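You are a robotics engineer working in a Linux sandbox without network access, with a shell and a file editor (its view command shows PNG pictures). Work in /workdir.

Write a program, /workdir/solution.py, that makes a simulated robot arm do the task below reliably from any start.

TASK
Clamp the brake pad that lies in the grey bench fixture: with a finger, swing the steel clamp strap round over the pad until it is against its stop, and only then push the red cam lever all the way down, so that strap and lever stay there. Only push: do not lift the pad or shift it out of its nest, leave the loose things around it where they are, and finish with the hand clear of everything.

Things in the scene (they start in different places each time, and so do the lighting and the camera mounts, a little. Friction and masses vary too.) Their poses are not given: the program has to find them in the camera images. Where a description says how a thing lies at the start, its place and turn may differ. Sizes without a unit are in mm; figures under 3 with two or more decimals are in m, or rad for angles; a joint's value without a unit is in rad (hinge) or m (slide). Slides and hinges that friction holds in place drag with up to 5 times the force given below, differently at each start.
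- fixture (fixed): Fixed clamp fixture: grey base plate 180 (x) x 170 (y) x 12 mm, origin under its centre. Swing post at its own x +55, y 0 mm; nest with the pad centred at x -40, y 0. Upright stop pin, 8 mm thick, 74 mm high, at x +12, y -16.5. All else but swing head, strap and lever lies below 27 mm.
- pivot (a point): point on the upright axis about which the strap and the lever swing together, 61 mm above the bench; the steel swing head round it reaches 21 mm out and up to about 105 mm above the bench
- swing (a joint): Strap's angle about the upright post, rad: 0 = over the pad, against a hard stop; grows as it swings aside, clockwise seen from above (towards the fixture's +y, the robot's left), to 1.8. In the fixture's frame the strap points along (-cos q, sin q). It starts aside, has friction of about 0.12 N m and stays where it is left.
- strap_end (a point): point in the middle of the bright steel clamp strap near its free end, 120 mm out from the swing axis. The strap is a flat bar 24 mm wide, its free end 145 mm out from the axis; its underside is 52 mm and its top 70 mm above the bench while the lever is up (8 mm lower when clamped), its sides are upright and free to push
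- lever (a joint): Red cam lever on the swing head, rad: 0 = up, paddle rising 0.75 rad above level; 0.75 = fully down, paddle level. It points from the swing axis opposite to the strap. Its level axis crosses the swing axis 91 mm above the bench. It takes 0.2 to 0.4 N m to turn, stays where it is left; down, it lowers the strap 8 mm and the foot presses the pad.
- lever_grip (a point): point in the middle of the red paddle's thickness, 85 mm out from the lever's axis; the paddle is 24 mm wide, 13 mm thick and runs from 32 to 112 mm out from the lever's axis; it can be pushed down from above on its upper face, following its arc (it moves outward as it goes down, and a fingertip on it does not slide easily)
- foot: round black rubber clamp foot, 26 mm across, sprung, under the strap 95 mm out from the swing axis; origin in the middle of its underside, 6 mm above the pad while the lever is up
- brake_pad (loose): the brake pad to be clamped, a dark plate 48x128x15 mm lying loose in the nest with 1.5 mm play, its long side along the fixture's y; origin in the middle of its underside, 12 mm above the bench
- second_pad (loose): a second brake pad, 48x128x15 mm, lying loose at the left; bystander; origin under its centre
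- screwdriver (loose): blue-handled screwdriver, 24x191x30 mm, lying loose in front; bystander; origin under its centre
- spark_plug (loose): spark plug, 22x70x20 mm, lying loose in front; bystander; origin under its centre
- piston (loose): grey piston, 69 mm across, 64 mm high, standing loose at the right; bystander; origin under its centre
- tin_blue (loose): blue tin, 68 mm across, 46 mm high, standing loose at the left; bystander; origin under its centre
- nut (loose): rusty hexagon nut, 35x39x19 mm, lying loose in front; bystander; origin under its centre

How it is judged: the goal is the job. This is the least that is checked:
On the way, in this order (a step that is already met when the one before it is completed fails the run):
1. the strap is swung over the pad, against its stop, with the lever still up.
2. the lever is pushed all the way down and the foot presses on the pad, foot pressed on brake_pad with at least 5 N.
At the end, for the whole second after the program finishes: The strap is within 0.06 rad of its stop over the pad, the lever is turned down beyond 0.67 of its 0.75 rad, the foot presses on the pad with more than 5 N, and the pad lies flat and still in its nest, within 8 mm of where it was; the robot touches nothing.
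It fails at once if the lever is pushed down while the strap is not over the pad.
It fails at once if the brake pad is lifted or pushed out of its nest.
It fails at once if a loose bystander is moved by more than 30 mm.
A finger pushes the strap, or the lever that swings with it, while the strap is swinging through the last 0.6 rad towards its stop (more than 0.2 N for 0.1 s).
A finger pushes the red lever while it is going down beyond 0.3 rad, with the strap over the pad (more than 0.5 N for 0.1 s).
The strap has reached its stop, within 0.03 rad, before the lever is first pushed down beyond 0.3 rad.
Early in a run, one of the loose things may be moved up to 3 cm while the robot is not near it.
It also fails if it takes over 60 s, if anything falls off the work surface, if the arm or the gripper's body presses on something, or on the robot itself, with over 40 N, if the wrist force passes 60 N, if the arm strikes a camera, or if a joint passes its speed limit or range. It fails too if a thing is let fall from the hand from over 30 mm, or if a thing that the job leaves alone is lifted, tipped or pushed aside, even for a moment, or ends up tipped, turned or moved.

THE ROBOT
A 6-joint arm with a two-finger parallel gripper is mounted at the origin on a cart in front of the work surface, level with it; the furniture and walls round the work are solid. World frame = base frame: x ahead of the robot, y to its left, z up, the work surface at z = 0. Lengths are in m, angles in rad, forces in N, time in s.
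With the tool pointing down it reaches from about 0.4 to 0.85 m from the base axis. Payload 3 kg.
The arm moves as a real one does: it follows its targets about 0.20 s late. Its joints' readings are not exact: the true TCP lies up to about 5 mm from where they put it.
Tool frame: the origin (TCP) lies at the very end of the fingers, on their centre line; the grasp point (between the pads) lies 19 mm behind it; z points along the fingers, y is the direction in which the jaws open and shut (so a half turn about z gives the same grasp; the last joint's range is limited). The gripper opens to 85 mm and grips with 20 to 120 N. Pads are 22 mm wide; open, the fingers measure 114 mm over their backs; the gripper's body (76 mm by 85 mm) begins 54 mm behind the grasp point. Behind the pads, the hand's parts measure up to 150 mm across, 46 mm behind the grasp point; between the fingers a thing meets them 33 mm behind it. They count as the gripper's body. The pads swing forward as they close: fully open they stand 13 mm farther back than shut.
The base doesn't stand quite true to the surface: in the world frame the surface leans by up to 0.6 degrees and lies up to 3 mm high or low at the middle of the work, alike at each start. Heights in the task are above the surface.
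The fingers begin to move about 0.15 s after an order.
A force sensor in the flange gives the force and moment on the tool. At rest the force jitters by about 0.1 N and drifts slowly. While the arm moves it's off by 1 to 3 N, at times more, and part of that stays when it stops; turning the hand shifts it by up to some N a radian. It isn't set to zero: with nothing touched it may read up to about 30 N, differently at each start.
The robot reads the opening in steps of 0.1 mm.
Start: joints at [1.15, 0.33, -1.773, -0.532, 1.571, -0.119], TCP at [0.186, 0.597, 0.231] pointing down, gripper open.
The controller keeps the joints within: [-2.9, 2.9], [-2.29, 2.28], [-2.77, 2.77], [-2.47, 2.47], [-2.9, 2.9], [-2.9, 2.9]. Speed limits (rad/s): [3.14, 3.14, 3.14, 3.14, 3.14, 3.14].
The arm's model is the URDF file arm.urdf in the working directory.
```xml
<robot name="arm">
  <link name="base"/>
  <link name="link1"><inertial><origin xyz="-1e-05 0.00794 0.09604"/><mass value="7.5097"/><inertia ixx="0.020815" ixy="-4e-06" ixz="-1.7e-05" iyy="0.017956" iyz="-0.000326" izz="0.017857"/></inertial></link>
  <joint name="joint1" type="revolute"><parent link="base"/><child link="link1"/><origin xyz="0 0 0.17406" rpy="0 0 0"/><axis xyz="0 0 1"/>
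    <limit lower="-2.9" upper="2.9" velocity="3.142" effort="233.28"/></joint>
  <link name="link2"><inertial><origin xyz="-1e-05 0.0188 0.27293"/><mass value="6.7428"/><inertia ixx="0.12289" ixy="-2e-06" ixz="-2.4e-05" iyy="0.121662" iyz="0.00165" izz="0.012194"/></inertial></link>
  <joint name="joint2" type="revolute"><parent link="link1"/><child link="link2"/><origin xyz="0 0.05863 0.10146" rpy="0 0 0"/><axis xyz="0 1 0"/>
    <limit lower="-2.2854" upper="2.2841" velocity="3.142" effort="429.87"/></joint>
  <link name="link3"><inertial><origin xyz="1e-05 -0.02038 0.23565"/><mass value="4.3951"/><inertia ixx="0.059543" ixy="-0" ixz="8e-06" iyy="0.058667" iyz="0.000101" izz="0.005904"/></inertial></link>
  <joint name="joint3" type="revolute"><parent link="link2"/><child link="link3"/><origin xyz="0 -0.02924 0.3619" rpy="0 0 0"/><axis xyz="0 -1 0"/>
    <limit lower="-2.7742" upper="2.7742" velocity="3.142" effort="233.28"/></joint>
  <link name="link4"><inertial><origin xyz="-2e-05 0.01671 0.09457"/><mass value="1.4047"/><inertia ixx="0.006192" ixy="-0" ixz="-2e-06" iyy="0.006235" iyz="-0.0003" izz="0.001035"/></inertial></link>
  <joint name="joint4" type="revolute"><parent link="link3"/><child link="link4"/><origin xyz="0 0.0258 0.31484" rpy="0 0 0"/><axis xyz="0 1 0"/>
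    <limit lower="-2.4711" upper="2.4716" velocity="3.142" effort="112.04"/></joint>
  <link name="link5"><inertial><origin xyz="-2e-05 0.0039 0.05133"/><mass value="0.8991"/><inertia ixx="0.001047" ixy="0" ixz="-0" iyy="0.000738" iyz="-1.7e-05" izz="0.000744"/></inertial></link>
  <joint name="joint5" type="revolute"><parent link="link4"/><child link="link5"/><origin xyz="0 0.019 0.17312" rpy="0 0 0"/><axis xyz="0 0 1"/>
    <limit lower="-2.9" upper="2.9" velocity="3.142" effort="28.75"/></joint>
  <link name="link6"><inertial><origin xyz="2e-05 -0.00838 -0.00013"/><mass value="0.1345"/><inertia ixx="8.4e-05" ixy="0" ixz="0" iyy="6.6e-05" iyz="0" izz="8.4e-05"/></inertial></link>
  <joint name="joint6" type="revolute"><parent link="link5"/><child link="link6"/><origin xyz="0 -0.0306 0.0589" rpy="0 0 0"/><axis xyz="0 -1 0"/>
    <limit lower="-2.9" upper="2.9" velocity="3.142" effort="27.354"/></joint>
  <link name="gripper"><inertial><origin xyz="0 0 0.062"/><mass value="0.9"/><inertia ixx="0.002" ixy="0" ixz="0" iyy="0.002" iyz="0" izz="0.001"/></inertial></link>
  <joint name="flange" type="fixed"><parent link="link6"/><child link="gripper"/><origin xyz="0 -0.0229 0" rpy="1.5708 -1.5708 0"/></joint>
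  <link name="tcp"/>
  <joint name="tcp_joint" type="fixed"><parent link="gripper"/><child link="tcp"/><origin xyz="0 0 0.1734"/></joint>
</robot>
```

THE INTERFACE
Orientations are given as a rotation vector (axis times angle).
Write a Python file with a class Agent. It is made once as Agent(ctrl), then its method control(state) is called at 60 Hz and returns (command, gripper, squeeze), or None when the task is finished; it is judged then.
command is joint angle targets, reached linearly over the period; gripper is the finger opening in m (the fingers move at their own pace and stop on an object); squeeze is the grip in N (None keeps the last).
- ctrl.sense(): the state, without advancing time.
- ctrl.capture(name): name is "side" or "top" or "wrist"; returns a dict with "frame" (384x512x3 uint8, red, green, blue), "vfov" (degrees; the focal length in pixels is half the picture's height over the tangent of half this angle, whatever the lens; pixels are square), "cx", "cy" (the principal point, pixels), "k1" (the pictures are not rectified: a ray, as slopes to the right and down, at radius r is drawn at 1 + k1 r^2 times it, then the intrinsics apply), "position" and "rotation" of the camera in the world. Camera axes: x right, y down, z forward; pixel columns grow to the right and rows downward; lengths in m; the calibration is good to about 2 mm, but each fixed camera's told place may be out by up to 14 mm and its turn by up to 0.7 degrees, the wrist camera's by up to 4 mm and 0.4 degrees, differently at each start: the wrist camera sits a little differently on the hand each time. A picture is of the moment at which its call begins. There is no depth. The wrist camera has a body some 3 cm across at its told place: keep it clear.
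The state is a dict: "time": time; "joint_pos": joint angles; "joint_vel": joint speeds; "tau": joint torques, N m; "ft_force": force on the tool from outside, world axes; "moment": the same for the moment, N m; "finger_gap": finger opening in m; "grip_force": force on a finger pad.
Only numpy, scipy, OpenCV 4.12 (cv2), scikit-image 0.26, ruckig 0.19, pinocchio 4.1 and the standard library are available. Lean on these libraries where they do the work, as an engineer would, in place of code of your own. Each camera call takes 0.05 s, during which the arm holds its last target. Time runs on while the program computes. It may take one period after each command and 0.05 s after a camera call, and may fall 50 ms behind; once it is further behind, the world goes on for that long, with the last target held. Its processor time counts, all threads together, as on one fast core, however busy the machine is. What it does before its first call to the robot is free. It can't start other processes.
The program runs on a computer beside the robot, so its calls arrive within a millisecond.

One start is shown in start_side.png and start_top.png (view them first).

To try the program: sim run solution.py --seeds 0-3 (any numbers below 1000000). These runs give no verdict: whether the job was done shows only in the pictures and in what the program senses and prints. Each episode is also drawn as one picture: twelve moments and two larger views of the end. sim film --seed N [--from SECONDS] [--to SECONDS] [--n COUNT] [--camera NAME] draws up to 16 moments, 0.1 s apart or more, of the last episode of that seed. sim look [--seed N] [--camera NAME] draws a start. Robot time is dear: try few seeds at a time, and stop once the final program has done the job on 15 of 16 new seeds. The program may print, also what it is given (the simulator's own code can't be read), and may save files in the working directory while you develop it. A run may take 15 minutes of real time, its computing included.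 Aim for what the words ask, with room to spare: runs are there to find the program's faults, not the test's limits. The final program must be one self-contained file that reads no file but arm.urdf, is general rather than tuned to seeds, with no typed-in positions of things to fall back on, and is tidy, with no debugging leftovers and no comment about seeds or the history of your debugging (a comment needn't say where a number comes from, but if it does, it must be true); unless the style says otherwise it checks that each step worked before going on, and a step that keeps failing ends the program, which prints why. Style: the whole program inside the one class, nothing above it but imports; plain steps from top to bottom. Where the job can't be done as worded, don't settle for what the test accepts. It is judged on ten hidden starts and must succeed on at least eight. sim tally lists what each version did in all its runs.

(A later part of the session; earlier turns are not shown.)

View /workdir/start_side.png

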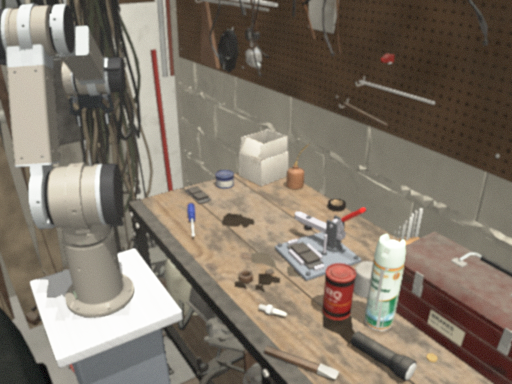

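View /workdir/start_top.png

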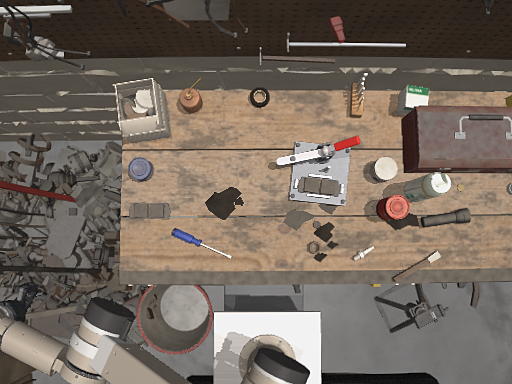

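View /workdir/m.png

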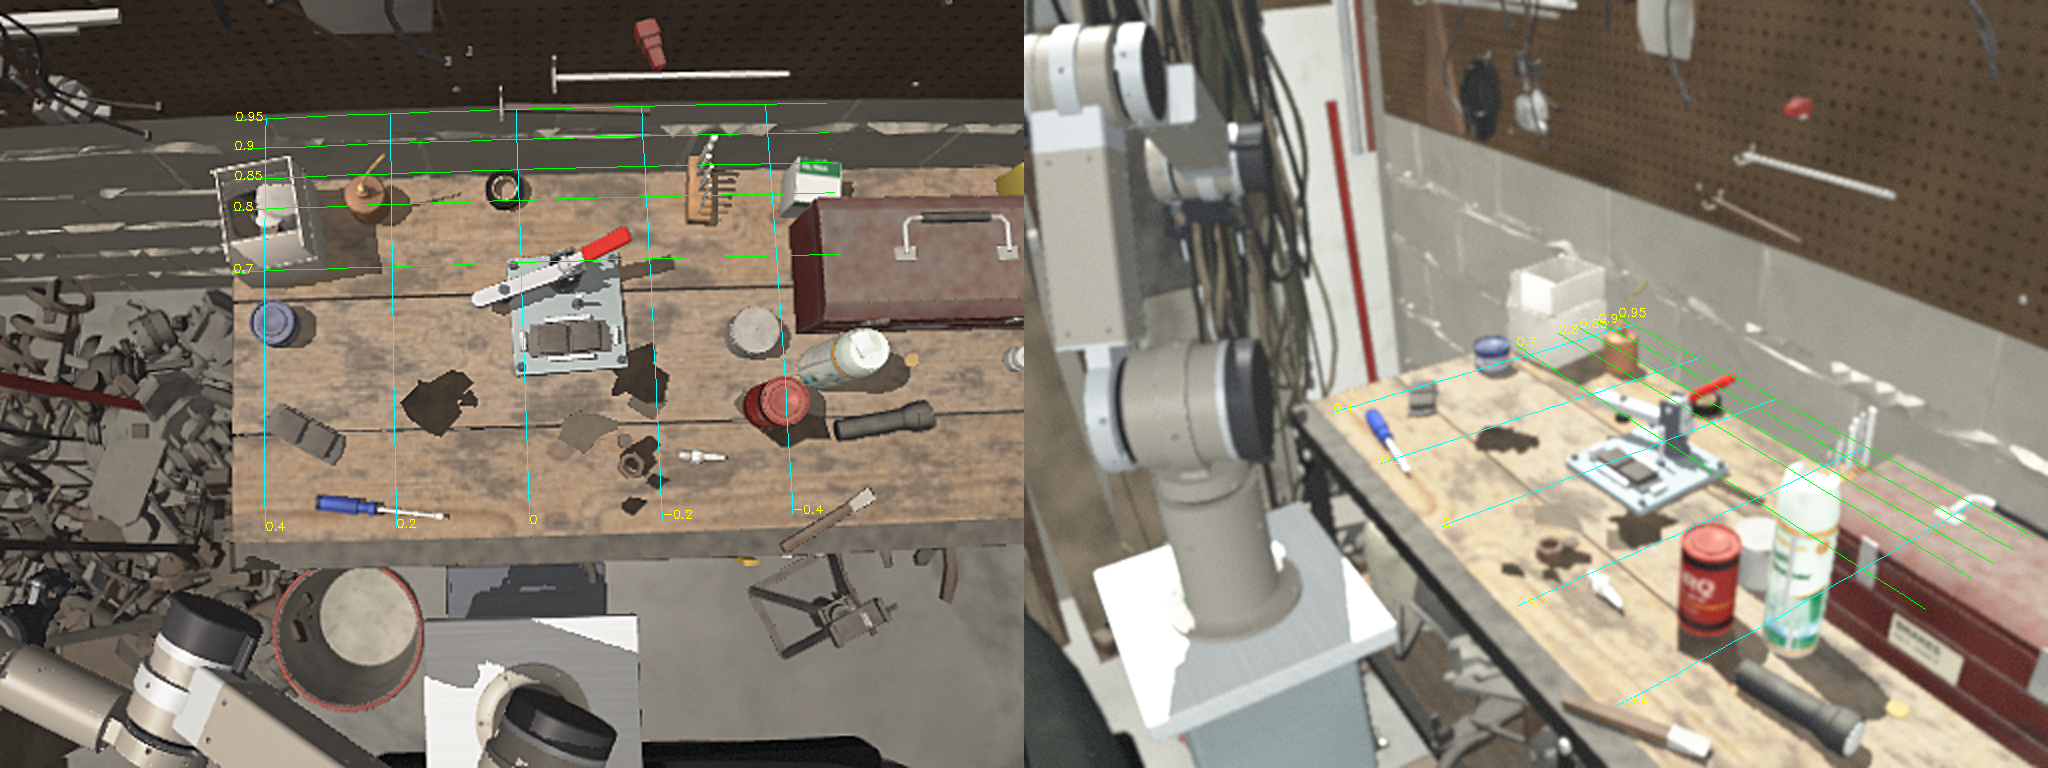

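```bash
cd /workdir; cat > solution.py <<'E'
import cv2
import numpy as np
import pinocchio as pin
from scipy.ndimage import map_coordinates
from scipy.optimize import least_squares


class Agent:
    """Swings the clamp strap over the brake pad, then pushes the cam lever down.

    The clamp's pose is an array: x and y of the swing axis, height of the bench
    under it, heading of the lever, swing angle, lever angle. The fixture's own
    turn about the vertical is heading + swing.
    """

    X, Y, BENCH, HEADING, SWING, LEVER = range(6)
    DT = 1 / 60
    TRIES = 3

    # The clamp
    POST_X = 0.055
    SWING_RANGE = 1.8
    LEVER_RANGE = 0.75
    LEVER_AXIS_Z = 0.091
    PADDLE_FROM, PADDLE_TO, PADDLE_HALF = 0.032, 0.112, 0.0065
    BAR_HALF_WIDTH = 0.012

    # The hand, fingers shut
    SQUEEZE = 60.0
    TIP_HALF = 0.0075        # from the centre line to the back of a fingertip
    FINGER_HALF = 0.0145     # the same, higher up the finger

    # The moves
    TRAVEL_Z = 0.26          # fingertips well above the raised lever
    STRAP_PUSH_R, STRAP_PUSH_Z = 0.120, 0.054
    LEVER_PUSH_R = 0.090
    FORCE_LIMIT = 42.0

    class Failed(Exception):
        """A step could not be done."""

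    def __init__(self, ctrl):
        self.ctrl = ctrl
        self.model = pin.buildModelFromUrdf("arm.urdf")
        self.data = self.model.createData()
        self.tcp = self.model.getFrameId("tcp")
        self.state = ctrl.sense()
        self.target = np.array(self.state["joint_pos"])
        self.force_zero = np.zeros(3)
        self.steps = self.job()

    def control(self, state):
        self.state = state
        try:
            next(self.steps)
        except StopIteration:
            return None
        except self.Failed as why:
            print("Gave up:", why)
            return None
        return self.target, 0.0, self.SQUEEZE

    # ------------------------------------------------------------------ the job

    def job(self):
        # 1. Find the clamp roughly from above, then exactly with the wrist camera.
        pose = yield from self.find("top", [0.0])
        yield from self.leave_start(pose)
        pose = yield from self.inspect(pose, [0.0])

        # 2. Swing the strap against its stop.
        for _ in range(self.TRIES):
            stopped = yield from self.push_strap(pose)
            pose[self.HEADING] += pose[self.SWING]
            pose[self.SWING] = 0.0
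            pose = yield from self.inspect(pose, [0.0])
            if stopped and abs(pose[self.SWING]) < 0.025:
                break
        else:
            raise self.Failed("the strap does not come to rest against its stop")

        # 3. Push the lever all the way down. The last look leaves the hand clear.
        for _ in range(self.TRIES):
            stopped = yield from self.push_lever(pose)
            pose = yield from self.inspect(pose, np.linspace(0, self.LEVER_RANGE, 4))
            if abs(pose[self.SWING]) > 0.05:
                raise self.Failed("the strap left its stop while the lever was pushed")
            if stopped and pose[self.LEVER] > 0.68:
                break
        else:
            raise self.Failed("the lever does not go all the way down")
        print(f"Clamped: swing {pose[self.SWING]:.3f} rad, lever {pose[self.LEVER]:.3f} rad")

    def leave_start(self, pose):
        """Rise, and turn about the base until the hand faces the clamp."""
        place, turn = self.hand()
        yield from self.move([*place[:2], self.TRAVEL_Z + 0.05], turn)
        start = self.target.copy()
        sweep = np.arctan2(pose[self.Y], pose[self.X]) - np.arctan2(place[1], place[0])
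        for s in self.ease(0.5 + abs(sweep)):
            self.target = start + [s * sweep, 0, 0, 0, 0, 0]
            yield

    def inspect(self, pose, lever_guesses):
        """Hold the wrist camera over the fixture and measure the clamp's pose."""
        centre = pose[:2] - self.POST_X * self.along(pose[self.HEADING] + pose[self.SWING])
        middle = (centre + pose[:2]) / 2
        turn = pose[self.HEADING] + np.pi / 2
        yield from self.move([*(middle - 0.04 * self.along(turn)), self.TRAVEL_Z], turn)
        yield from self.wait(0.5)
        return (yield from self.find("wrist", lever_guesses))

    def push_strap(self, pose):
        """Push the strap round with the back of a finger. True if its stop was felt."""
        yaw = pose[self.HEADING] + pose[self.SWING]

        def at(swing):
            heading = yaw - swing
            place = (pose[:2] - self.STRAP_PUSH_R * self.along(heading)
                     + (self.BAR_HALF_WIDTH + self.TIP_HALF) * self.along(heading + np.pi / 2))
            return np.array([*place, pose[self.BENCH] + self.STRAP_PUSH_Z]), heading

        # Come down beside the strap.
        start = pose[self.SWING] + 0.16
        place, turn = at(start)
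        yield from self.move([*place[:2], self.TRAVEL_Z - 0.04], turn)
        yield from self.move(place + [0, 0, 0.04], turn)
        yield from self.zero_force()
        if (yield from self.move(place, turn, speed=0.03, limit=8.0)):
            yield from self.rise()
            return False

        # Follow its arc, briskly at first, then creeping until the stop is felt.
        near = min(start, 0.13)
        stopped = False
        if not (yield from self.sweep(at, start, near, speed=0.4, limit=25.0)):
            stopped = yield from self.creep(at, near, -0.12, speed=0.035, rise=7.0)

        # Back off sideways, so that rising does not drag the strap.
        place, turn = self.hand()
        yield from self.move(place + [*(0.015 * self.along(turn + np.pi / 2)), 0], turn, speed=0.03)
        yield from self.rise()
        return stopped

    def push_lever(self, pose):
        """Push the paddle down with the fingertips. True if its stop was felt."""
        heading = pose[self.HEADING]
        turn = heading + np.pi / 2          # keeps the wrist camera away from the wall

        def at(lever):
            slope = self.LEVER_RANGE - lever
            out = self.LEVER_PUSH_R * np.cos(slope) - self.PADDLE_HALF * np.sin(slope)
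            up = self.LEVER_PUSH_R * np.sin(slope) + self.PADDLE_HALF * np.cos(slope)
            aside = 0.002 * lever           # a slight drift that holds the strap on its stop
            place = pose[:2] + (out - self.TIP_HALF) * self.along(heading) + aside * self.along(turn)
            return np.array([*place, pose[self.BENCH] + self.LEVER_AXIS_Z + up]), turn

        # Come down to just above the paddle.
        start = min(pose[self.LEVER], 0.6) - 0.15
        place, _ = at(start)
        yield from self.move([*place[:2], self.TRAVEL_Z - 0.04], turn)
        yield from self.zero_force()
        stopped = False
        blocked = yield from self.move(place, turn, speed=0.04, limit=8.0)

        # Follow its arc, briskly at first, then creeping until the stop is felt.
        near = self.LEVER_RANGE - 0.13
        if not blocked and not (yield from self.sweep(at, start, near, speed=0.2, limit=self.FORCE_LIMIT)):
            stopped = yield from self.creep(at, near, self.LEVER_RANGE + 0.13, speed=0.035, rise=10.0)

        # Lift off the paddle.
        place, _ = self.hand()
        yield from self.move(place + [0, 0, 0.015], turn, speed=0.03)
        yield from self.rise()
        return stopped

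    # ------------------------------------------------------------------- moving

    @staticmethod
    def along(angle):
        return np.array([np.cos(angle), np.sin(angle)])

    def ease(self, duration):
        """Minimum-jerk progress from 0 to 1, one value per control period."""
        u = np.linspace(0, 1, int(duration / self.DT) + 2)[1:]
        return u ** 3 * (10 - 15 * u + 6 * u ** 2)

    def tool(self, joints):
        pin.framesForwardKinematics(self.model, self.data, np.asarray(joints))
        return self.data.oMf[self.tcp].copy()

    def hand(self):
        """The commanded place of the fingertips and turn of the hand about the vertical."""
        tool = self.tool(self.target)
        return tool.translation, np.arctan2(tool.rotation[1, 0], tool.rotation[0, 0])

    def aim(self, place, turn):
        """Set the joint targets for fingertips at the place, pointing down."""
        goal = pin.SE3(pin.rpy.rpyToMatrix(np.pi, 0, turn), np.asarray(place))
        joints = self.target.copy()
        for _ in range(4):
            error = pin.log6(self.tool(joints).actInv(goal)).vector
            joints += np.linalg.solve(pin.computeFrameJacobian(self.model, self.data, joints, self.tcp), error)
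        within = np.all(np.abs(joints) < self.model.upperPositionLimit - 0.03)
        if not within or np.abs(joints - self.target).max() > 2.8 * self.DT:
            raise self.Failed(f"the arm cannot reach {np.round(place, 3)}")
        self.target = joints

    def wait(self, duration):
        for _ in range(int(duration / self.DT)):
            yield

    def force(self):
        """Force on the hand since the last zeroing, in tool axes, where the offset stays put."""
        return self.tool(self.state["joint_pos"]).rotation.T @ self.state["ft_force"] - self.force_zero

    def zero_force(self):
        yield from self.wait(0.35)
        readings = []
        for _ in self.wait(0.15):
            readings.append(self.force())
            yield
        self.force_zero = self.force_zero + np.mean(readings, axis=0)

    def halt(self):
        """Drop the part of the command that the lagging arm has not yet followed."""
        start, reached = self.target, np.array(self.state["joint_pos"])
        for s in np.linspace(0, 1, 5)[1:]:
            self.target = start + s * (reached - start)
            yield

    def follow(self, path, duration, limit):
        """Follow path(0..1). True if it was cut short by a force above the limit."""
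        for s in self.ease(duration):
            if np.linalg.norm(self.force()) > limit:
                yield from self.halt()
                return True
            self.aim(*path(s))
            yield
        return False

    def move(self, place, turn, speed=0.2, limit=np.inf):
        """Move in a straight line."""
        start, start_turn = self.hand()
        shift = np.asarray(place) - start
        twist = (turn - start_turn + np.pi) % (2 * np.pi) - np.pi
        duration = 0.25 + max(np.linalg.norm(shift) / speed, abs(twist) / 1.1)
        return (yield from self.follow(lambda s: (start + s * shift, start_turn + s * twist), duration, limit))

    def rise(self):
        place, turn = self.hand()
        yield from self.move([*place[:2], self.TRAVEL_Z - 0.04], turn)

    def sweep(self, arc, start, end, speed, limit):
        """Follow arc(angle) from one angle to another."""
        duration = 0.25 + abs(end - start) / speed
        return (yield from self.follow(lambda s: arc(start + s * (end - start)), duration, limit))

    def creep(self, arc, start, end, speed, rise):
        """Follow arc(angle) slowly. True once the force jumps above the running drag."""
        forces = []
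        for angle in np.linspace(start, end, int(abs(end - start) / speed / self.DT)):
            forces.append(np.linalg.norm(self.force()))
            if forces[-1] > min(np.median(forces) + rise, self.FORCE_LIMIT):
                yield from self.halt()
                return True
            self.aim(*arc(angle))
            yield
        return False

    # ------------------------------------------------------------------- seeing

    def find(self, camera, lever_guesses):
        """The clamp's pose, from a new picture."""
        for _ in range(self.TRIES):
            pose = self.locate(self.ctrl.capture(camera), lever_guesses)
            yield from self.wait(0.1)
            if pose is not None:
                return pose
        raise self.Failed(f"the clamp is not to be seen in the {camera} camera")

    def locate(self, picture, lever_guesses):
        """Fit the outlines of paddle, strap and plate, starting from each likely red patch."""
        view = self.prepare(picture)
        best, best_score = None, 0.0
        for pose in self.guesses(view, lever_guesses):
            pose = self.fit(view, pose, ["paddle", "strap"], [self.X, self.Y, self.HEADING], [0.010, 0.005])
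            swings = np.arange(-0.1, self.SWING_RANGE + 0.1, 0.04)
            turned = [np.r_[pose[:self.SWING], swing, pose[self.LEVER]] for swing in swings]
            pose = max(turned, key=lambda p: self.contrast(view, p, "plate", 0.005).mean())
            pose = self.fit(view, pose, ["paddle", "strap", "plate"], list(range(6)), [0.008, 0.005, 0.003, 0.003])
            shares = [np.mean(self.contrast(view, pose, part, 0.002) > 0.06) for part in ("paddle", "strap", "plate")]
            if min(shares) > 0.4 and sum(shares) > best_score:
                best, best_score = pose, sum(shares)
        return best

    @staticmethod
    def prepare(picture):
        """The camera model, and for each part an image in which it outshines its surroundings."""
        focal = picture["frame"].shape[0] / 2 / np.tan(np.radians(picture["vfov"]) / 2)
        red, green, blue = cv2.split(cv2.GaussianBlur(picture["frame"].astype(np.float32), (0, 0), 0.7) + 4)
        coolness = (blue - red) / (blue + red)
        return {
            "K": np.array([[focal, 0, picture["cx"]], [0, focal, picture["cy"]], [0, 0, 1]]),
            "k1": picture["k1"],
            "position": np.asarray(picture["position"]),
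            "rotation": pin.exp3(np.asarray(picture["rotation"])),
            "paddle": (red - green) / (red + green),
            "strap": coolness + 0.6 * np.log(red + green + blue),
            "plate": coolness,
        }

    @staticmethod
    def project(view, points):
        local = (points - view["position"]) @ view["rotation"]
        slopes = local[..., :2] / local[..., 2:]
        slopes = slopes * (1 + view["k1"] * np.sum(slopes ** 2, axis=-1, keepdims=True))
        return slopes * view["K"][0, 0] + view["K"][:2, 2]

    @staticmethod
    def unproject(view, pixels, heights):
        """The x and y at which the pixels' rays pass the given heights."""
        slopes = cv2.undistortPoints(pixels[:, None], view["K"], np.array([view["k1"], 0, 0, 0]))[:, 0]
        rays = np.c_[slopes, np.ones(len(slopes))] @ view["rotation"].T
        return view["position"][:2] + rays[:, :2] * ((heights - view["position"][2]) / rays[:, 2])[:, None]

    def guesses(self, view, lever_guesses):
        """Rough poses: each red patch of about the paddle's size, taken either way round."""
        count, labels, stats, _ = cv2.connectedComponentsWithStats((view["paddle"] > 0.36).astype(np.uint8))
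        radii = np.array([self.PADDLE_FROM, self.PADDLE_TO])
        for label in range(1, count):
            if stats[label, cv2.CC_STAT_AREA] < 60:
                continue
            pixels = np.argwhere(labels == label)[:, ::-1].astype(float)
            spread = np.cov(self.unproject(view, pixels, self.LEVER_AXIS_Z + 0.04).T)
            width, length = np.sqrt(12 * np.abs(np.linalg.eigvalsh(spread)))
            if not (0.015 < width < 0.036 and 0.045 < length < 0.110):
                continue
            variances, axes = np.linalg.eigh(np.cov(pixels.T))
            half = axes[:, 1] * np.sqrt(3 * variances[1])
            for lever in lever_guesses:
                slope = self.LEVER_RANGE - lever
                for sign in (1, -1):
                    ends = pixels.mean(axis=0) + sign * np.array([-half, half])
                    inner, outer = self.unproject(view, ends, self.LEVER_AXIS_Z + radii * np.sin(slope))
                    heading = np.arctan2(*(outer - inner)[::-1])
                    pivot = (inner + outer) / 2 - radii.mean() * np.cos(slope) * self.along(heading)
                    yield np.array([*pivot, 0.0, heading, 0.0, lever])

    def frame(self, pose, part):
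        """Origin and axes of the part in the world."""
        origin = pose[:3].copy()
        if part == "plate":
            return origin, pin.rpy.rpyToMatrix(0, 0, pose[self.HEADING] + pose[self.SWING])
        if part == "strap":
            origin[2] += 0.061 - 0.008 * pose[self.LEVER] / self.LEVER_RANGE
            return origin, pin.rpy.rpyToMatrix(0, 0, pose[self.HEADING])
        origin[2] += self.LEVER_AXIS_Z
        return origin, pin.rpy.rpyToMatrix(0, pose[self.LEVER] - self.LEVER_RANGE, pose[self.HEADING])

    def outline(self, view, pose, part):
        """Points on the part's outline as the camera sees it, and outward normals, in its own frame."""
        side = self.BAR_HALF_WIDTH
        # Each box: x range, y range, z range, and the rounding of its edges.
        (x0, x1), (y0, y1), (z0, z1), rounding = {
            "plate": ((-0.090 - self.POST_X, 0.090 - self.POST_X), (-0.085, 0.085), (0.0, 0.012), 0.0),
            "strap": ((-0.145, -0.025), (-side, side), (-0.009, 0.009), 0.004),
            "paddle": ((self.PADDLE_FROM, self.PADDLE_TO), (-side, side), (-self.PADDLE_HALF, self.PADDLE_HALF), 0.003),
        }[part]
        long = np.linspace(x0 + 0.012, x1 - 0.012, 24)
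        short = np.linspace(y0, y1, 26)[1:-1] if part == "plate" else np.linspace(y0, y1, 8)[2:-2]
        edges = [(long, y0, (0, -1)), (long, y1, (0, 1)), (x0, short, (-1, 0))]
        if part != "strap":
            edges.append((x1, short, (1, 0)))
        points = np.vstack([np.c_[np.broadcast_arrays(x, y, z1)] for x, y, _ in edges])
        normals = np.vstack([np.tile([*n, 0.0], (np.broadcast(x, y).size, 1)) for x, y, n in edges])
        # Where a side faces the camera, its lower edge is the outline.
        origin, axes = self.frame(pose, part)
        facing = np.sum(((view["position"] - origin) @ axes - points) * normals, axis=1) > 0
        points[:, 2] = np.where(facing, z0 + rounding, z1 - rounding)
        return points, normals

    def profiles(self, view, pose, part, offsets):
        """The part's image sampled across its outline, with the pixels sampled."""
        points, normals = self.outline(view, pose, part)
        origin, axes = self.frame(pose, part)
        pixels = self.project(view, origin + (points[:, None] + offsets[:, None] * normals[:, None]) @ axes.T)
        return map_coordinates(view[part], [pixels[..., 1], pixels[..., 0]], order=1, mode="nearest"), pixels

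    def contrast(self, view, pose, part, reach):
        values, _ = self.profiles(view, pose, part, np.array([-reach, reach]))
        return values[:, 0] - values[:, 1]

    def fit(self, view, pose, parts, free, reaches):
        """Pull the parts' outlines onto the image edges within a shrinking reach."""
        pose = pose.copy()
        for reach in reaches:
            matches = []
            for part in parts:
                values, pixels = self.profiles(view, pose, part, np.linspace(-reach, reach, 33))
                drops = np.maximum(values[:, :-1] - values[:, 1:], 0)
                near_peak = np.abs(np.arange(32) - drops.argmax(axis=1)[:, None]) * reach / 16 < 0.002
                weights = (drops * near_peak) ** 2 + 1e-12
                seen = np.sum(drops * near_peak, axis=1) > 0.04
                middles = (pixels[:, :-1] + pixels[:, 1:]) / 2
                edge = np.sum(weights[..., None] * middles, axis=1) / weights.sum(axis=1, keepdims=True)
                points, normals = self.outline(view, pose, part)
                origin, axes = self.frame(pose, part)
                ahead = self.project(view, origin + (points + 0.001 * np.cross(normals, [0, 0, 1])) @ axes.T)
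                across = (ahead - pixels[:, 16])[:, ::-1] * [1, -1]
                across /= np.linalg.norm(across, axis=1, keepdims=True)
                matches.append((part, points[seen], edge[seen], across[seen]))
            before = pose.copy()

            def misses(values):
                pose[free] = values
                found = [pose[[self.BENCH]] / 0.005, (pose - before) * [20, 20, 20, 2, 2, 2]]
                for part, points, edge, across in matches:
                    origin, axes = self.frame(pose, part)
                    found.append(np.sum((self.project(view, origin + points @ axes.T) - edge) * across, axis=1))
                return np.concatenate(found)

            scale = np.array([0.001, 0.001, 0.001, 0.01, 0.01, 0.01])[free]
            pose[free] = least_squares(misses, before[free], x_scale=scale, loss="soft_l1", f_scale=0.5, max_nfev=12).x
        return pose
E
cat > tv.py <<'E'
import cv2,numpy as np,pickle,glob,time,sys
from solution import Agent
np.set_printoptions(precision=4,suppress=True,linewidth=150)
a=Agent.__new__(Agent)
def draw(p,pose,z=1.5):
    im=cv2.resize(p['frame'][...,::-1],None,fx=z,fy=z,interpolation=cv2.INTER_CUBIC);v=a.prepare(p)
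    if pose is not None:
      for part in('plate','strap','paddle'):
        for u in a.profiles(v,pose,part,np.zeros(1))[1][:,0]: cv2.circle(im,tuple(np.round((u+.5)*z-.5).astype(int)),1,(0,255,0),-1)
    return im
def show(p,lg=[0.]):
    t=time.process_time();pose=a.locate(p,lg);t=time.process_time()-t;v=a.prepare(p)
    if pose is None: print('None');return pose
    print(pose,'yaw %.4f'%(pose[3]+pose[4]),np.array([np.mean(a.contrast(v,pose,k,.002)>.06) for k in('paddle','strap','plate')]).round(2),'%.2fs'%t);return pose
if __name__=='__main__':
  rows=[]
  for f in sorted(glob.glob('d/v_*')):
    o=pickle.load(open(f,'rb'));print(f)
    r=[draw(p,show(p)) for p in [o[0]]+o[2:]];rows.append(np.hstack([r[0],r[1],r[3]]))
  cv2.imwrite('m.png',np.vstack(rows))
E
OMP_NUM_THREADS=1 python tv.py
```

View /workdir/m.png

```text
d/v_560_-163.pkl
[ 0.554  -0.1085  0.0076 -1.4534  0.9863  0.0396] yaw -0.4671 [1.   0.92 0.91] 0.10s
[ 0.5479 -0.1084  0.0042 -1.4377  0.9804  0.0586] yaw -0.4573 [1.   1.   0.85] 0.10s
[ 0.5481 -0.1084  0.004  -1.4396  0.984   0.07  ] yaw -0.4556 [1.   1.   0.82] 0.11s
[ 0.5493 -0.1062  0.0035 -1.4424  0.9857  0.094 ] yaw -0.4567 [0.93 0.96 0.85] 0.10s
d/v_566_-5.pkl
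[ 0.532   0.039   0.0047 -0.9266  0.9652  0.0591] yaw 0.0386 [1.   1.   0.91] 0.12s
[ 0.5478  0.0374  0.0015 -0.9226  0.9548  0.0449] yaw 0.0322 [1.   0.98 0.85] 0.13s
None
[ 0.5475  0.0424  0.0027 -0.9245  0.9548  0.0964] yaw 0.0303 [0.95 1.   0.88] 0.11s
d/v_674_18.pkl
[ 0.6523  0.0701 -0.0024 -1.1344  1.2833  0.0761] yaw 0.1488 [1.   1.   0.86] 0.11s
[ 0.6618  0.0561  0.0031 -1.1224  1.2767  0.0673] yaw 0.1543 [1.   1.   0.89] 0.12s
None
None
d/v_689_-116.pkl
[ 0.6725 -0.0629  0.0071 -1.2718  1.3176  0.0445] yaw 0.0458 [1.   0.81 0.86] 0.24s
[ 0.6598 -0.067   0.0029 -1.2596  1.308   0.0382] yaw 0.0484 [1.   0.83 0.91] 0.12s
[ 0.6599 -0.0668  0.0026 -1.2617  1.3103  0.0467] yaw 0.0487 [1.   1.   0.88] 0.23s
[ 0.6602 -0.063   0.0033 -1.2599  1.3089  0.1053] yaw 0.0490 [0.93 0.9  0.85] 0.12s
```

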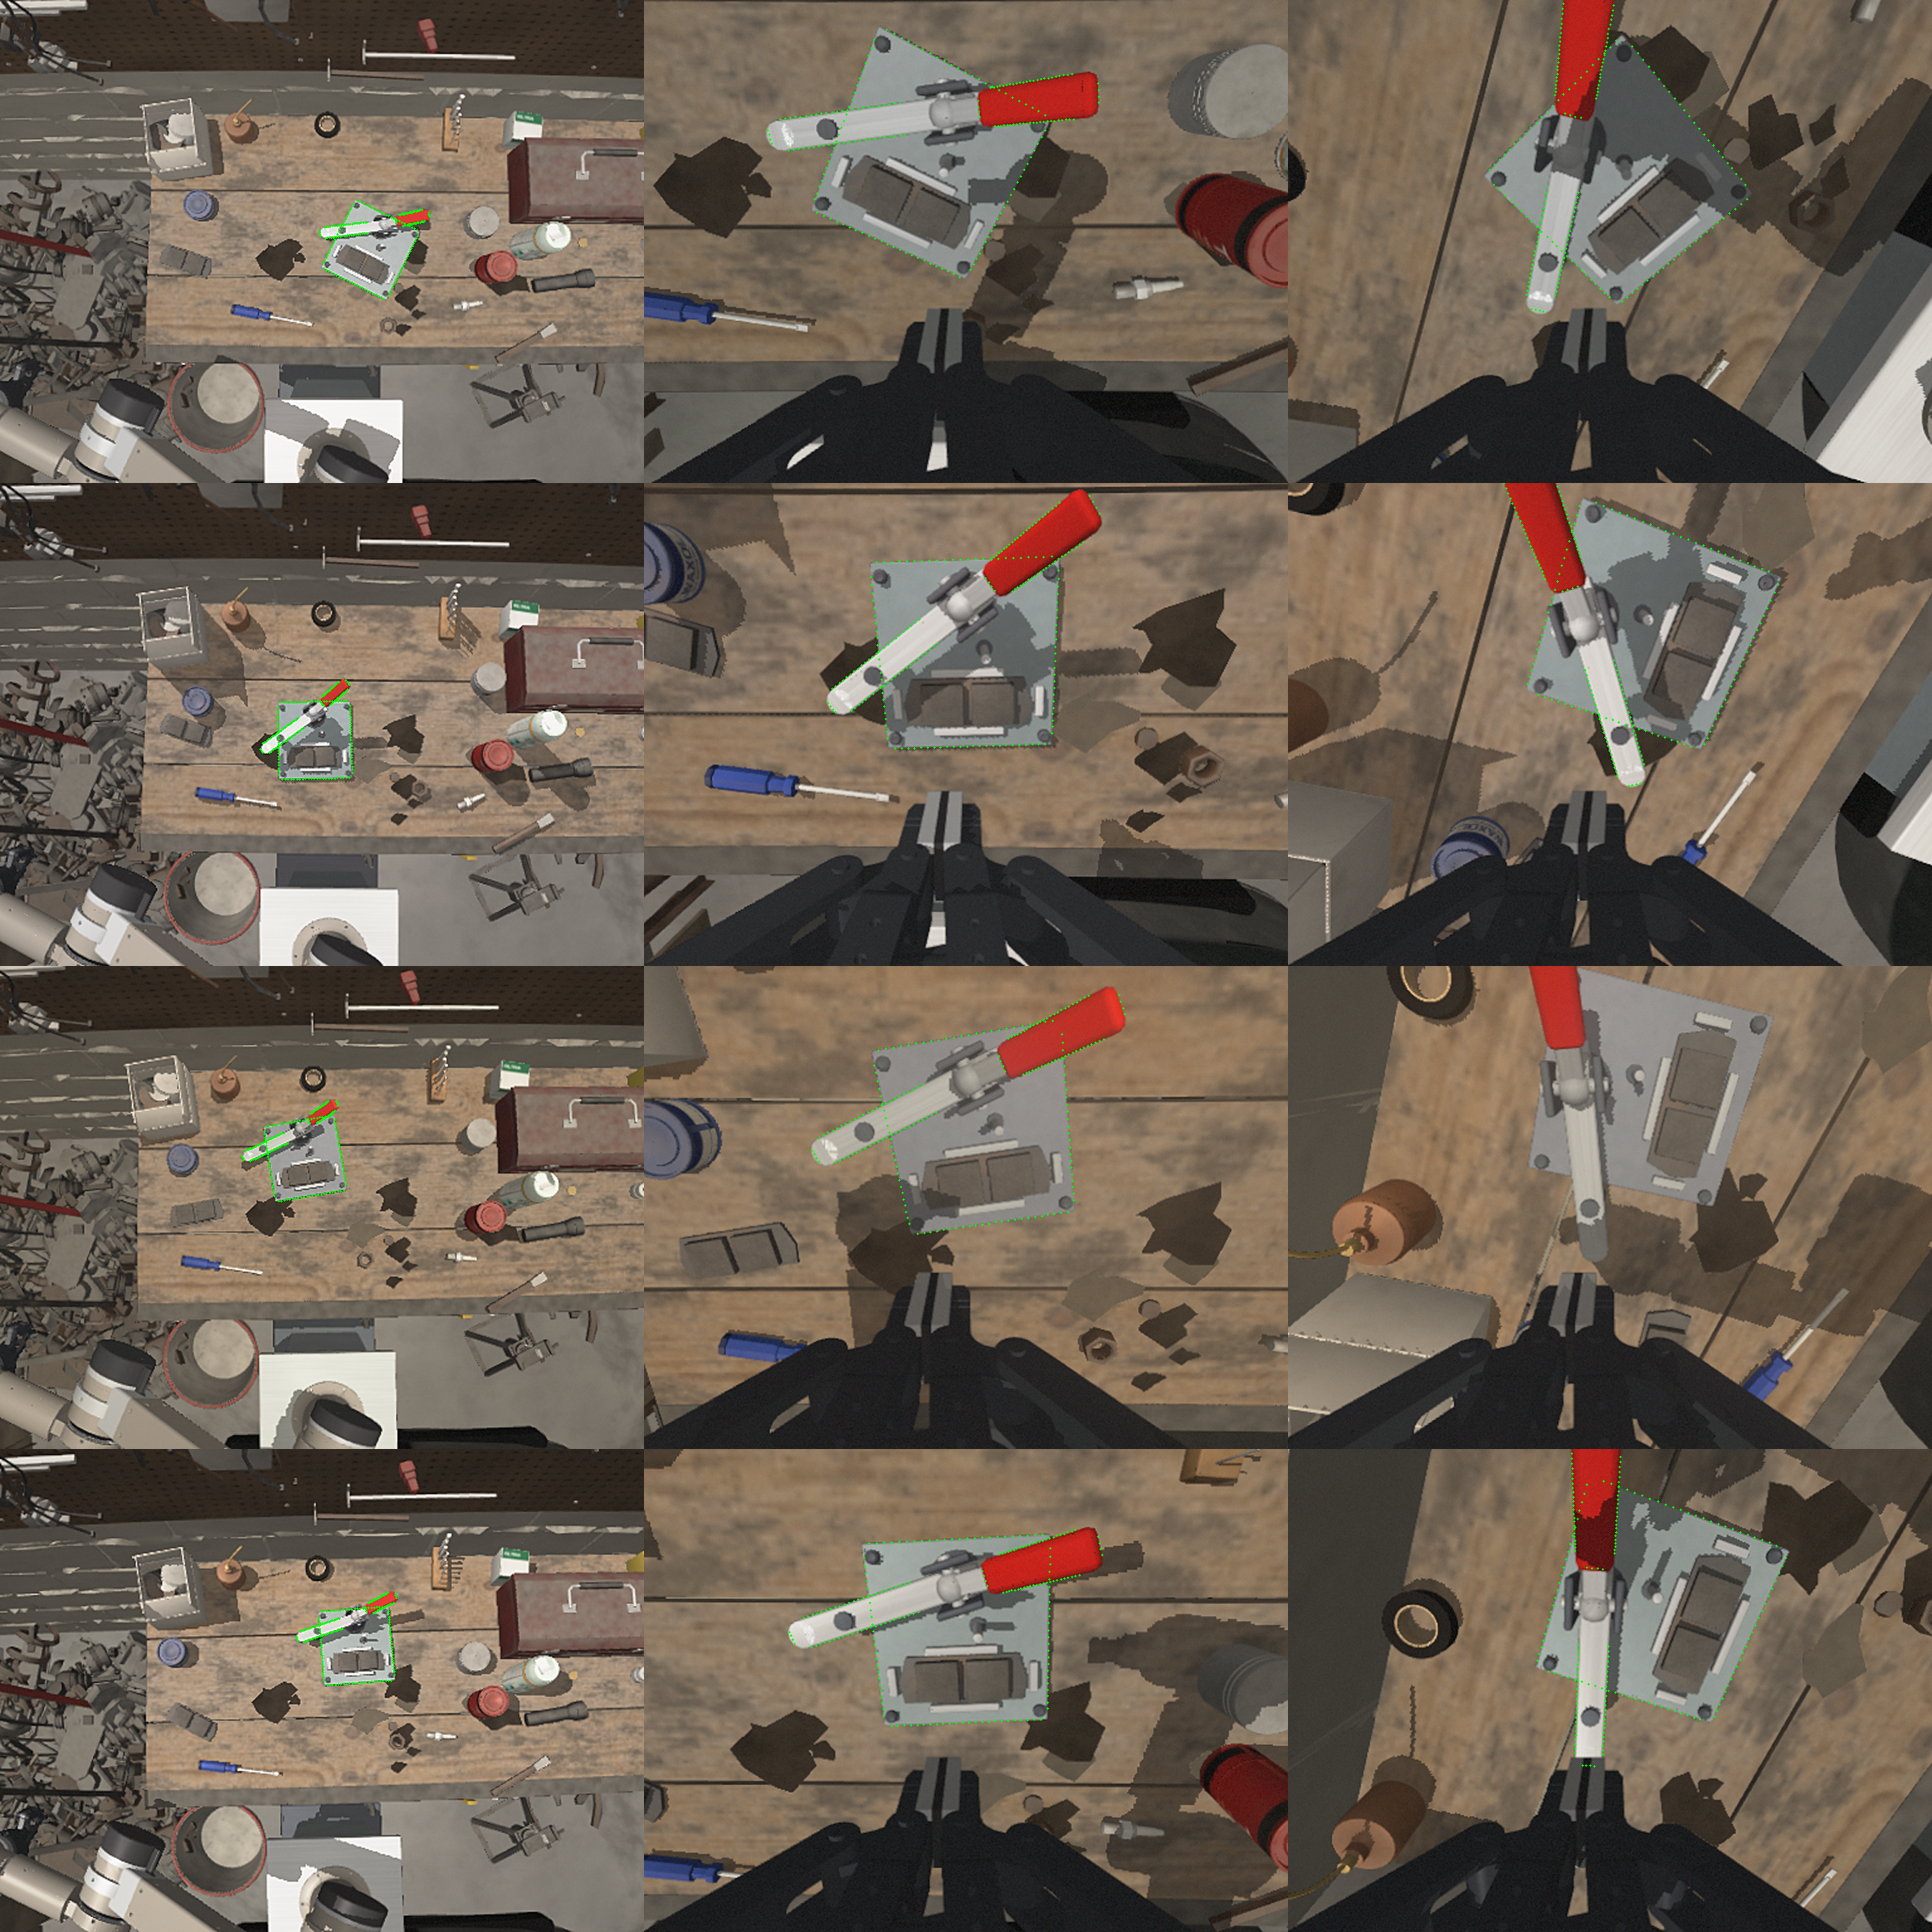

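```bash
cd /workdir; cat > mkdbg.sh <<'E'
sed 's/^class Agent:/class Base:/' solution.py > dbg.py
cat >> dbg.py <<'F'


import pickle
np.set_printoptions(precision=4,suppress=True,linewidth=150)
class Agent(Base):
    def __init__(s,c):
        s.log=[];s.pics=[];super().__init__(c)
    def locate(s,p,lg):
        r=super().locate(p,lg);s.pics.append((p,lg,None if r is None else r.copy()))
        print('t=%.1f'%s.state['time'],r, None if r is None else 'yaw %.4f'%(r[3]+r[4]));return r
    def halt(s):
        print('  halt t=%.1f'%s.state['time'],s.force(),s.tool(s.state['joint_pos']).translation)
        yield from super().halt()
    def control(s,st):
        r=super().control(st)
        s.log.append(np.r_[st['time'],s.force(),s.tool(st['joint_pos']).translation,s.hand()[0],st['finger_gap']])
        if r is None:
            n='d/r_%d_%d.pkl'%tuple(s.pics[0][0]['position'][:2]*1e4);print(n);pickle.dump((np.array(s.log),s.pics),open(n,'wb'))
        return r
F
E
sh mkdbg.sh; sim run dbg.py --seeds 0-1
```

```text
seed 0: ran (33.28 s, 0.47 s of it while the program computed)
  peaks (forces smoothed over 0.04 s; joint_speed as a share of its limit): {'wrist_N': 16.52, 'joint_speed': 0.62}
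  printed:
    t=0.0 [ 0.554  -0.1085  0.0076 -1.4534  0.9863  0.0396] yaw -0.4671
    t=4.2 [ 0.548  -0.1087  0.0044 -1.436   0.9781  0.0541] yaw -0.4579
      halt t=14.2 [ 0.8535 -8.1894  5.2007] [ 0.4537 -0.0318  0.0585]
    t=18.3 [ 0.5494 -0.1104  0.0045 -0.4509 -0.0042  0.1182] yaw -0.4551
      halt t=28.5 [ -1.9178  -8.7352 -10.7982] [ 0.6246 -0.1452  0.1034]
    t=31.5 [ 0.5497 -0.1104  0.0051 -0.4514 -0.0034  0.772 ] yaw -0.4548
    Clamped: swing -0.003 rad, lever 0.772 rad
    d/r_3719_404.pkl
seed 1: ran (34.97 s, 0.47 s of it while the program computed)
  peaks (forces smoothed over 0.04 s; joint_speed as a share of its limit): {'wrist_N': 16.67, 'joint_speed': 0.61}
  printed:
    t=0.0 [ 0.6523  0.0701 -0.0024 -1.1344  1.2833  0.0761] yaw 0.1488
    t=3.6 [ 0.6606  0.055   0.0031 -1.1215  1.2756  0.079 ] yaw 0.1540
      halt t=16.2 [ -9.4575 -14.3001  -3.0149] [0.5375 0.0602 0.0558]
    t=20.3 [ 0.6609  0.0508  0.0031  0.1555 -0.0011  0.1362] yaw 0.1545
      halt t=30.2 [ -5.7291  -7.6771 -11.1271] [0.7422 0.065  0.1029]
    t=33.2 [0.6611 0.0509 0.0038 0.155  0.     0.7676] yaw 0.1551
    Clamped: swing 0.000 rad, lever 0.768 rad
    d/r_3618_326.pkl
seed 0 drawn, picture: /workdir/pics/film_7_0.png
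seed 1 drawn, picture: /workdir/pics/film_7_1.png
2 run
```

```bash
cd /workdir; cat > pl.py <<'E'
import sys,pickle,cv2,numpy as np
from tv import *
rows=[]
for f in sys.argv[1:]:
    L,P=pickle.load(open(f,'rb'));W=1800
    im=np.full((300,W,3),255,np.uint8)
    for v in range(-30,31,10): cv2.line(im,(0,150-v*5),(W,150-v*5),(200,200,200))
    for t in range(0,45,2): cv2.putText(im,str(t),(t*42,295),0,.4,(0,0,0))
    for k,c in zip((1,2,3),((0,0,255),(0,160,0),(255,0,0))):
        cv2.polylines(im,[np.c_[L[:,0]*42,150-L[:,k]*5].astype(np.int32)],False,c)
    cv2.polylines(im,[np.c_[L[:,0]*42,300-L[:,6]*900].astype(np.int32)],False,(0,0,0))
    rows+=[im,np.hstack([cv2.resize(draw(p,r),(600,450)) for p,_,r in P[-3:]])]
cv2.imwrite('m.png',np.vstack(rows))
E
python pl.py d/r_3719_404.pkl d/r_3618_326.pkl
```

View /workdir/m.png

View /workdir/pics/film_7_1.png

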